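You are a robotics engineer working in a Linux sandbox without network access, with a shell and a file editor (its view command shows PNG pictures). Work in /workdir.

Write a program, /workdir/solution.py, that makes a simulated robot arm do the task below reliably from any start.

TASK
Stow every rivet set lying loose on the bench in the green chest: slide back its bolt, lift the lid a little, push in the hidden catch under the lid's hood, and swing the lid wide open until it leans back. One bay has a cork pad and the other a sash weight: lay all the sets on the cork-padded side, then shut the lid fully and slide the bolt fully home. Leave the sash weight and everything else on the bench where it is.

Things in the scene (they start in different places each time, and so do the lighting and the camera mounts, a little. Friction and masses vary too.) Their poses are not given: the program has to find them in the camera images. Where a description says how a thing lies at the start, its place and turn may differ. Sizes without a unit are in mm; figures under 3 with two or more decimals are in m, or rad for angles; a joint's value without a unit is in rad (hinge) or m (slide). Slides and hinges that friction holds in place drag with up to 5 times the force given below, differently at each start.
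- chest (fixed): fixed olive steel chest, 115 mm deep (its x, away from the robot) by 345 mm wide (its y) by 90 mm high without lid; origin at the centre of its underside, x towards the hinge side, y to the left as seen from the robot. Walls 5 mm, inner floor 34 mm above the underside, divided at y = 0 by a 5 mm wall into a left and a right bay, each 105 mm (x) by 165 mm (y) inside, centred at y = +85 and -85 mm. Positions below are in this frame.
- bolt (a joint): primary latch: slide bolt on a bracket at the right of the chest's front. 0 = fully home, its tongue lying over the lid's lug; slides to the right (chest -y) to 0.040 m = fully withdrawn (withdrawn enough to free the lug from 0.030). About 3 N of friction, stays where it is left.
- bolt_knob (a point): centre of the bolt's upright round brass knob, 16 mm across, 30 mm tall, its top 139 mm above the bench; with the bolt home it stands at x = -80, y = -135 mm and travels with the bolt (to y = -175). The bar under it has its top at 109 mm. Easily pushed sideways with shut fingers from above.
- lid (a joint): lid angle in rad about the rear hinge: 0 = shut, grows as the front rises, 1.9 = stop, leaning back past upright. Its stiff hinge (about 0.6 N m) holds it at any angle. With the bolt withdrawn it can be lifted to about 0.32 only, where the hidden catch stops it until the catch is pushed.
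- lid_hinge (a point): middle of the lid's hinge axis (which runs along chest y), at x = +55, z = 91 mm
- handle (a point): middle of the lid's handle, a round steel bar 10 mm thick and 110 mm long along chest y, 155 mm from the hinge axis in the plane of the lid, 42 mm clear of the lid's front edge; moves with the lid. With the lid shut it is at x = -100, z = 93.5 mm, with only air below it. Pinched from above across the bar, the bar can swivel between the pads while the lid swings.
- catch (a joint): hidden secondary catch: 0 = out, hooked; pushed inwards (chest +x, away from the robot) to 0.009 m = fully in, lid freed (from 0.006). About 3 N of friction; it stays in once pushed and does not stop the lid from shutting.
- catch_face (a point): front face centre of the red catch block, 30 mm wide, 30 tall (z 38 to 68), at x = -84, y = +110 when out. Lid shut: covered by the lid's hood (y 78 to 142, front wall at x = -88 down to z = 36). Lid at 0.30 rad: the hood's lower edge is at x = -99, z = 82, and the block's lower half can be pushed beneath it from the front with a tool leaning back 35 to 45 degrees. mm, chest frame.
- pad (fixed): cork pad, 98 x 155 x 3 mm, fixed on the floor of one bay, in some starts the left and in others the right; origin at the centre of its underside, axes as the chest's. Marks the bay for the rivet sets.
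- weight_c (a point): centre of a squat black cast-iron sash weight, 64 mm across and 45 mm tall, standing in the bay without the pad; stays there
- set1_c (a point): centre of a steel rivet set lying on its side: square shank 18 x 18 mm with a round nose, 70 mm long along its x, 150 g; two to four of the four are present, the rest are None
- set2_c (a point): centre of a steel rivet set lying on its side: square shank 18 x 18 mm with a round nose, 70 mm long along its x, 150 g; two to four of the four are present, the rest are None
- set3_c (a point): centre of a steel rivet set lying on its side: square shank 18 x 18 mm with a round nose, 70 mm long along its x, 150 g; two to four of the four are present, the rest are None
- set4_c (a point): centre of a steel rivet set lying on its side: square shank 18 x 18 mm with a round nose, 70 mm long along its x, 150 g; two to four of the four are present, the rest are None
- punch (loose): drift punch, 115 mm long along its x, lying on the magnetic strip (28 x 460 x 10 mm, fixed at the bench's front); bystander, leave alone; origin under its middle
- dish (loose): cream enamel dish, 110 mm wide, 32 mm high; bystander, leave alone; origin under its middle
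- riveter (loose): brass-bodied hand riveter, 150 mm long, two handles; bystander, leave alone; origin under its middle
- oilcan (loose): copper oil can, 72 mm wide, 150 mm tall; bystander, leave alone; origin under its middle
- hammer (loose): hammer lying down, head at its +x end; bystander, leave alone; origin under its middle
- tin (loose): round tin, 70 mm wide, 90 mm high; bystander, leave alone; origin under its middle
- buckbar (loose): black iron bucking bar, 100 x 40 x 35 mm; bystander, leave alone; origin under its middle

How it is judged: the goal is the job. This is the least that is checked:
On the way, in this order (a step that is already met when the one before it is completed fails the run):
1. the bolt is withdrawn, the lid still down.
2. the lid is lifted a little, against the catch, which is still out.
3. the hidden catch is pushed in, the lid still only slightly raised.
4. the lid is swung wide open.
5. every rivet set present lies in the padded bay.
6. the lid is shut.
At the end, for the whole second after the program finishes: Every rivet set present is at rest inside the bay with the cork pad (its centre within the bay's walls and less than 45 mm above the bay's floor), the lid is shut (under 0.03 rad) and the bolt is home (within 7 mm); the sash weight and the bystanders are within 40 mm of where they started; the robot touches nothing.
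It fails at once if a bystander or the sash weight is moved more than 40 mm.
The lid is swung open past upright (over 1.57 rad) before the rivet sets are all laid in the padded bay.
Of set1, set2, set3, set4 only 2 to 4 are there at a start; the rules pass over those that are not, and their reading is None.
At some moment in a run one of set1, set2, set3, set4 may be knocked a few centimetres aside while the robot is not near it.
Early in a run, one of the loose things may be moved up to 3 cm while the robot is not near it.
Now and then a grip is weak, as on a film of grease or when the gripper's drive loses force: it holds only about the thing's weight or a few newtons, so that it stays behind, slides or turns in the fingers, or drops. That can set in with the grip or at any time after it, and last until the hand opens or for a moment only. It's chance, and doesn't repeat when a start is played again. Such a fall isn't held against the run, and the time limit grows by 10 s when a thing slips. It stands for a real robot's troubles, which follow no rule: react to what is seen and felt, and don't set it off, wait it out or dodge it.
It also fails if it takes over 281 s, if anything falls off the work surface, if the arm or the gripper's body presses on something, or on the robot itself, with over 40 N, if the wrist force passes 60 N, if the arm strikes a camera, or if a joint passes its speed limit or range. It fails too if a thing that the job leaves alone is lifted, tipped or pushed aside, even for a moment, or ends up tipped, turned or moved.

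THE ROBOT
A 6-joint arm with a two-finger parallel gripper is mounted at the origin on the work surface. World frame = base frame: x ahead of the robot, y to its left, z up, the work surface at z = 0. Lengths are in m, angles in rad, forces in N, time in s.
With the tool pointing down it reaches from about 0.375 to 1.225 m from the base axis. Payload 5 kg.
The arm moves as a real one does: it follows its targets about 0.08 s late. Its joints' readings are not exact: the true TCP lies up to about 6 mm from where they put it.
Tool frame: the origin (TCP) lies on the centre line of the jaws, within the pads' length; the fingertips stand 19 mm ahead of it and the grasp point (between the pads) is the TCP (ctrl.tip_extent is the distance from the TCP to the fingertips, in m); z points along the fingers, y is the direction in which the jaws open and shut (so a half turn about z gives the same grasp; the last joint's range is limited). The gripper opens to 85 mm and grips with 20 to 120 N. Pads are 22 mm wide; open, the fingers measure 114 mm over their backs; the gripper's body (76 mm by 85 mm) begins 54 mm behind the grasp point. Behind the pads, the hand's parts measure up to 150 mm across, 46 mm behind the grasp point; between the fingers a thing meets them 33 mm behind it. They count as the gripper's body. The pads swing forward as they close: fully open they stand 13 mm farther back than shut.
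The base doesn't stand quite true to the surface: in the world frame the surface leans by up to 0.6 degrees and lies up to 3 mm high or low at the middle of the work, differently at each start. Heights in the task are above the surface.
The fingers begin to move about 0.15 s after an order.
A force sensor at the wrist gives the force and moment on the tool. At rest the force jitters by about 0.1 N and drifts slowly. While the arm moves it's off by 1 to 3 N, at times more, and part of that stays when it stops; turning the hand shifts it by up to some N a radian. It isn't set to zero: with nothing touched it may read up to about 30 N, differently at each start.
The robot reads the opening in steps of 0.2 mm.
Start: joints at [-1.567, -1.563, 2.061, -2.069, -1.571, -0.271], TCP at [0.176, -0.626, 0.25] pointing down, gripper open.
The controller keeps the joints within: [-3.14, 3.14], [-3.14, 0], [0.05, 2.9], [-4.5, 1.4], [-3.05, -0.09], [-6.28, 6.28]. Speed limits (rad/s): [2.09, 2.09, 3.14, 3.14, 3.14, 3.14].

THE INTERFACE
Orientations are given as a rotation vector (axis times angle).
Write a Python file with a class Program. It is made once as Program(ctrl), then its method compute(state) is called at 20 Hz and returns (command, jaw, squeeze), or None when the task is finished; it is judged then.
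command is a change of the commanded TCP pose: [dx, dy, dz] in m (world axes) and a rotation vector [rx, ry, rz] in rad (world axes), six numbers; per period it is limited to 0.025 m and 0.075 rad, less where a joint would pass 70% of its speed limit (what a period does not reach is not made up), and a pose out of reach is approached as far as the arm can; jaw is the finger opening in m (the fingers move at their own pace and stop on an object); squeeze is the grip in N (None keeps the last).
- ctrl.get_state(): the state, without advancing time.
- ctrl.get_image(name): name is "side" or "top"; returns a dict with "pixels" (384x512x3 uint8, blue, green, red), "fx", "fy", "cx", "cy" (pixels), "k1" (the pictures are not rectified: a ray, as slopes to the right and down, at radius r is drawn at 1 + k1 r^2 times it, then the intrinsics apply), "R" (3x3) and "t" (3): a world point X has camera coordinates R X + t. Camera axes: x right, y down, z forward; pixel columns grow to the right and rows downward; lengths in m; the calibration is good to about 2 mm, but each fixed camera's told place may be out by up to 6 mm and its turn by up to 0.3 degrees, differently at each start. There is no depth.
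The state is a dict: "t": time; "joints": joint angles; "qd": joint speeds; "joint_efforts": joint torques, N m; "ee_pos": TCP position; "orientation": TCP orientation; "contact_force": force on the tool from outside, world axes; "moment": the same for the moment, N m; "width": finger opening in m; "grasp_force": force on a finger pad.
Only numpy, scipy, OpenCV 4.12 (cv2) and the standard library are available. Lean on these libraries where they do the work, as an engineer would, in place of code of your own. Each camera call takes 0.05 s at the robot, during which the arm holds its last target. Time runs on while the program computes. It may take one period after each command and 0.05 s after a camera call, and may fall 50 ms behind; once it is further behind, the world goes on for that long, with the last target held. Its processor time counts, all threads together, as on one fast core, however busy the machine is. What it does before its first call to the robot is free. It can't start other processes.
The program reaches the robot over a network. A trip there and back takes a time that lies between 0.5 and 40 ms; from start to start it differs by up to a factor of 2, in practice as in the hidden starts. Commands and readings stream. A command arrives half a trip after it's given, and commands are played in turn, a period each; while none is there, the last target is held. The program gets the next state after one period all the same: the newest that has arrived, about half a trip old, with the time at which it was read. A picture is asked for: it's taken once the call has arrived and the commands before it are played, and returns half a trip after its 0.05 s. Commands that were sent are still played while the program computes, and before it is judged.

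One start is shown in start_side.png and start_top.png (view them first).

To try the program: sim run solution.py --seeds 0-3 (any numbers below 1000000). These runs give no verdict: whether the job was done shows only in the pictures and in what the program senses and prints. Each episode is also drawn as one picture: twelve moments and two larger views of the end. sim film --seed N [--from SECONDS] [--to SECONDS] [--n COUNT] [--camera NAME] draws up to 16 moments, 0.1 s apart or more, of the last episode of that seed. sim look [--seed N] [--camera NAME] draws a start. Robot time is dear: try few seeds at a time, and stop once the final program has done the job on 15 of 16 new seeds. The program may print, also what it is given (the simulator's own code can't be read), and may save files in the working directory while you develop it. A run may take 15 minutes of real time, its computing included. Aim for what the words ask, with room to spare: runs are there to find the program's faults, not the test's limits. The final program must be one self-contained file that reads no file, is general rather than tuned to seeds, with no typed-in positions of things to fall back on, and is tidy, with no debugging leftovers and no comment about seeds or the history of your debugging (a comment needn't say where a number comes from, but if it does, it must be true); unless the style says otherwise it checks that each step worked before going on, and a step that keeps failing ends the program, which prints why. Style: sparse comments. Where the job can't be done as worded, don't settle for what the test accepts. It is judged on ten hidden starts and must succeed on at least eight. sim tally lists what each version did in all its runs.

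View /workdir/start_side.png

View /workdir/start_top.png

```bash
cd /workdir; ls -la; sim --help; sim run --help; sim film --help; sim look --help; nproc; python3 -V
```

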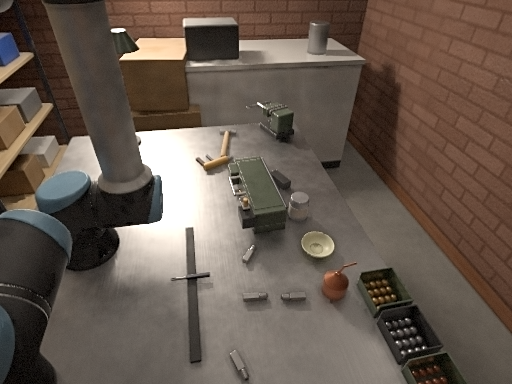

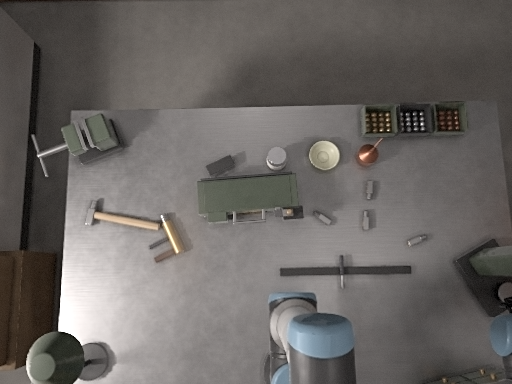

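```text
total 528
drwxr-xr-x  3 agent agent   4096 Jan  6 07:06 .
drwxr-xr-x 23 root  root    4096 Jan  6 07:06 ..
drwxr-xr-x  2 agent agent   4096 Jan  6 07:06 pics
-rw-r--r--  1 agent agent 276728 Jan  1  1970 start_side.png
-rw-r--r--  1 agent agent 246681 Jan  1  1970 start_top.png
usage: sim [-h] {run,look,film,tally} ...

positional arguments:
  {run,look,film,tally}

options:
  -h, --help            show this help message and exit
usage: sim run [-h] [--seeds SEEDS] [--film] program

positional arguments:
  program

options:
  -h, --help     show this help message and exit
  --seeds SEEDS
  --film
usage: sim film [-h] [--seed SEED] [--from START] [--to STOP] [--n N]
                [--camera CAMERA]

options:
  -h, --help       show this help message and exit
  --seed SEED
  --from START
  --to STOP
  --n N
  --camera CAMERA
usage: sim look [-h] [--seed SEED] [--camera CAMERA]

options:
  -h, --help       show this help message and exit
  --seed SEED
  --camera CAMERA
4
Python 3.13.15
```

```bash
cd /workdir; mkdir -p dev; cat > cap.py <<'E'
import numpy as np, pickle, time, os
class Program:
    def __init__(s, ctrl):
        s.c=ctrl
        st=ctrl.get_state()
        print(st, ctrl.tip_extent, [a for a in dir(ctrl) if not a.startswith('_')])
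        d={n:[ctrl.get_image(n) for _ in range(4)] for n in ('top','side')}
        for n in d: print({k:v for k,v in d[n][0].items() if k!='pixels'})
        i=0
        while os.path.exists(f'/workdir/dev/cap{i}.pkl'): i+=1
        pickle.dump((st,d),open(f'/workdir/dev/cap{i}.pkl','wb'))
        print('saved',i)
    def compute(s, st):
        return None
E
time sim run cap.py --seeds 0-1; ls pics dev; sim tally
```

```text
seed 0: ran (2.02 s)
  peaks (forces smoothed over 0.04 s; joint_speed as a share of its limit): {'wrist_N': 0.01, 'joint_speed': 0.0}
  printed:
    {'t': 0.0, 'joints': array([-1.56700175, -1.56330076,  2.06120345, -2.06879953, -1.57079977,
           -0.27100482]), 'qd': array([ 0.00020762, -0.00045365, -0.00127876,  0.00032576, -0.00178534,
            0.00020427]), 'joint_efforts': array([-1.52275492e-01, -4.18346419e+01, -4.14178837e+01, -4.13072219e+00,
           -3.20438286e-03,  9.03544699e-03]), 'ee_pos': array([ 0.17637433, -0.6256299 ,  0.25034442]), 'orientation': array([ 2.50470604e+00, -1.89619009e+00,  9.14829780e-05]), 'contact_force': array([ 2.66306382,  5.06314224, -8.47723749]), 'moment': array([ 0.17108619, -0.00966148,  0.04877999]), 'grasp_force': 0.0, 'width': 0.085491} 0.019 ['IKError', 'get_image', 'get_state', 'tip_extent']
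    {'fx': 458.36955469079317, 'fy': 458.36955469079317, 'cx': 256.6363492141467, 'cy': 187.6593800406909, 'k1': 0.04407759628338183, 'R': array([[ 0.01089725, -0.99993201, -0.00415028],
           [-0.98330569, -0.00996195, -0.18168839],
           [ 0.18163469,  0.0060609 , -0.9833474 ]]), 't': array([0.07834392, 0.60618695, 1.57744536])}
    {'fx': 310.7857414134807, 'fy': 310.7857414134807, 'cx': 255.57732617132316, 'cy': 184.77854656520023, 'k1': -0.021073670480875294, 'R': array([[ 0.96797297, -0.25068875, -0.01354582],
           [-0.16925671, -0.61179082, -0.77269927],
           [ 0.1854198 ,  0.75024472, -0.63462773]]), 't': array([-0.55872848,  0.22860806,  1.04645834])}
    saved 0
seed 1: ran (1.97 s)
  peaks (forces smoothed over 0.04 s; joint_speed as a share of its limit): {'wrist_N': 0.04, 'joint_speed': 0.0}
  printed:
    {'t': 0.0, 'joints': array([-1.56699963, -1.56329874,  2.06120034, -2.06880161, -1.57079917,
           -0.27099895]), 'qd': array([-2.38750070e-04,  2.14985508e-04, -1.23624693e-03,  1.32406914e-04,
            6.13257595e-05,  7.11164213e-04]), 'joint_efforts': array([ 4.01214071e-01, -4.23160079e+01, -4.12677907e+01, -4.11458269e+00,
            3.84253366e-02,  2.10587985e-02]), 'ee_pos': array([ 0.17637583, -0.62563191,  0.25034534]), 'orientation': array([ 2.50470078e+00, -1.89619348e+00,  9.52404767e-05]), 'contact_force': array([ 0.73871699, -4.86624545, -2.18703349]), 'moment': array([0.01834053, 0.00035393, 0.0170061 ]), 'grasp_force': 0.0, 'width': 0.085491} 0.019 ['IKError', 'get_image', 'get_state', 'tip_extent']
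    {'fx': 458.36955469079317, 'fy': 458.36955469079317, 'cx': 256.6363492141467, 'cy': 187.6593800406909, 'k1': 0.04407759628338183, 'R': array([[ 0.01427299, -0.99970846,  0.01947518],
           [-0.98387442, -0.01751454, -0.17800104],
           [ 0.17829025, -0.01662053, -0.98383756]]), 't': array([0.06902322, 0.61049836, 1.56098782])}
    {'fx': 310.7857414134807, 'fy': 310.7857414134807, 'cx': 255.57732617132316, 'cy': 184.77854656520023, 'k1': -0.021073670480875294, 'R': array([[ 0.97739407, -0.21094465, -0.01425415],
           [-0.14419004, -0.61574771, -0.77463798],
           [ 0.15462878,  0.75918187, -0.63224428]]), 't': array([-0.55272214,  0.22230857,  1.05779313])}
    saved 1
2 run
dev:
cap0.pkl
cap1.pkl

pics:
version 1, cap.py: 2 runs, on seeds 0-1; peak wrist force 0 N, highest fall 0 mm, largest shift of a thing to be left alone 0 mm
The program as it stands hasn't run.

real	0m3.400s
user	0m0.025s
sys	0m0.004s
```

```bash
cd /workdir; for s in 1 2 3 4 5 6; do sim look --seed $s; done; ls pics; cat > dev/v.py <<'E'
import pickle,cv2,numpy as np
st,d=pickle.load(open('dev/cap0.pkl','rb'))
for n in d:
    c=d[n][0]; print(n,-c['R'].T@c['t'])
    a=np.array([x['pixels'] for x in d[n]],float); print(a.std(0,ddof=1).mean())
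t=d['top'][0]['pixels']; s=d['side'][0]['pixels']
cv2.imwrite('dev/a.png',cv2.resize(t[120:300,170:450],None,fx=5,fy=5,interpolation=cv2.INTER_CUBIC))
cv2.imwrite('dev/b.png',cv2.resize(s[140:384,170:380],None,fx=5,fy=5,interpolation=cv2.INTER_CUBIC))
E
python3 dev/v.py
```

View /workdir/dev/a.png

View /workdir/dev/b.png

```text
picture: /workdir/pics/look_1.png
picture: /workdir/pics/look_2.png
picture: /workdir/pics/look_3.png
picture: /workdir/pics/look_4.png
picture: /workdir/pics/look_5.png
picture: /workdir/pics/look_6.png
look_1.png
look_2.png
look_3.png
look_4.png
look_5.png
look_6.png
top [0.30869454 0.07481666 1.66163907]
1.6257937940891083
side [ 0.38549341 -0.78530648  0.83318832]
1.8554143803292809
```

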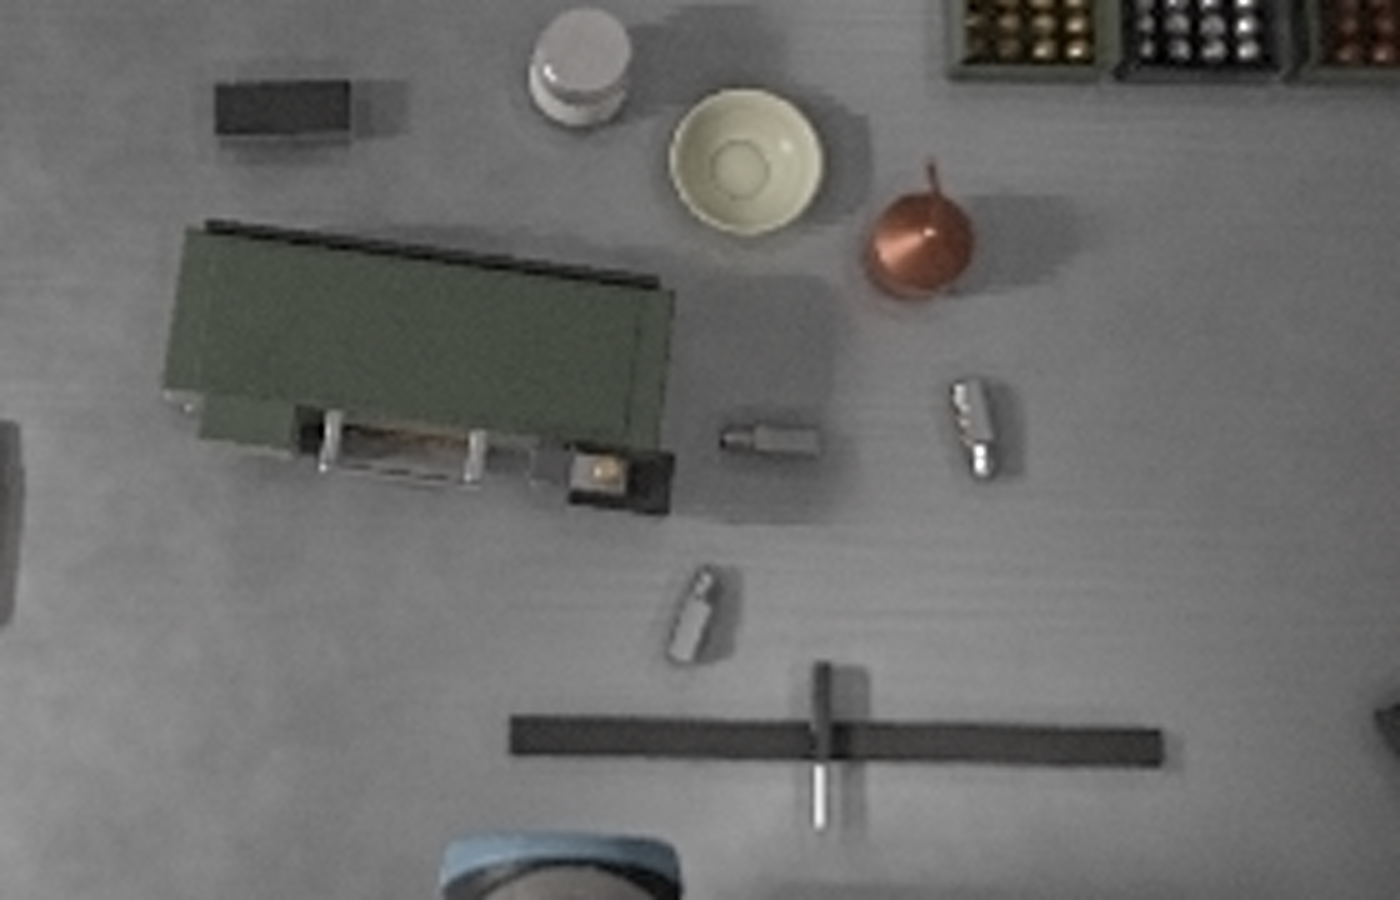

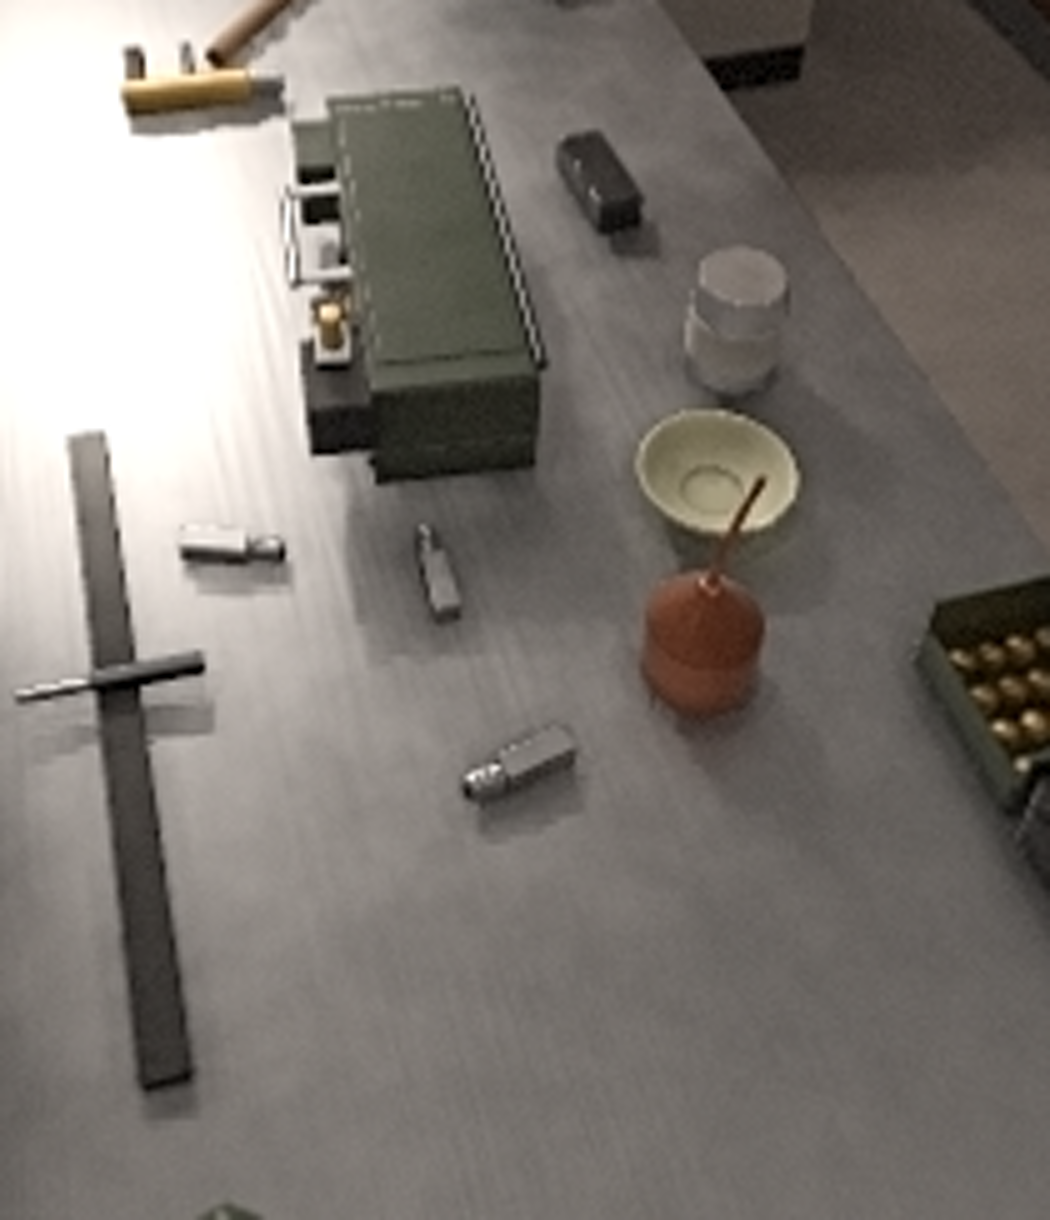

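```bash
cd /workdir; python3 -c "
import cv2,numpy as np
ims=[cv2.imread(f'pics/look_{i}.png') for i in range(1,7)]
print(ims[0].shape)
cv2.imwrite('dev/a.png',np.vstack([np.hstack(ims[i:i+2]) for i in (0,2,4)]))"
```

View /workdir/dev/a.png

```text
(384, 512, 3)
```

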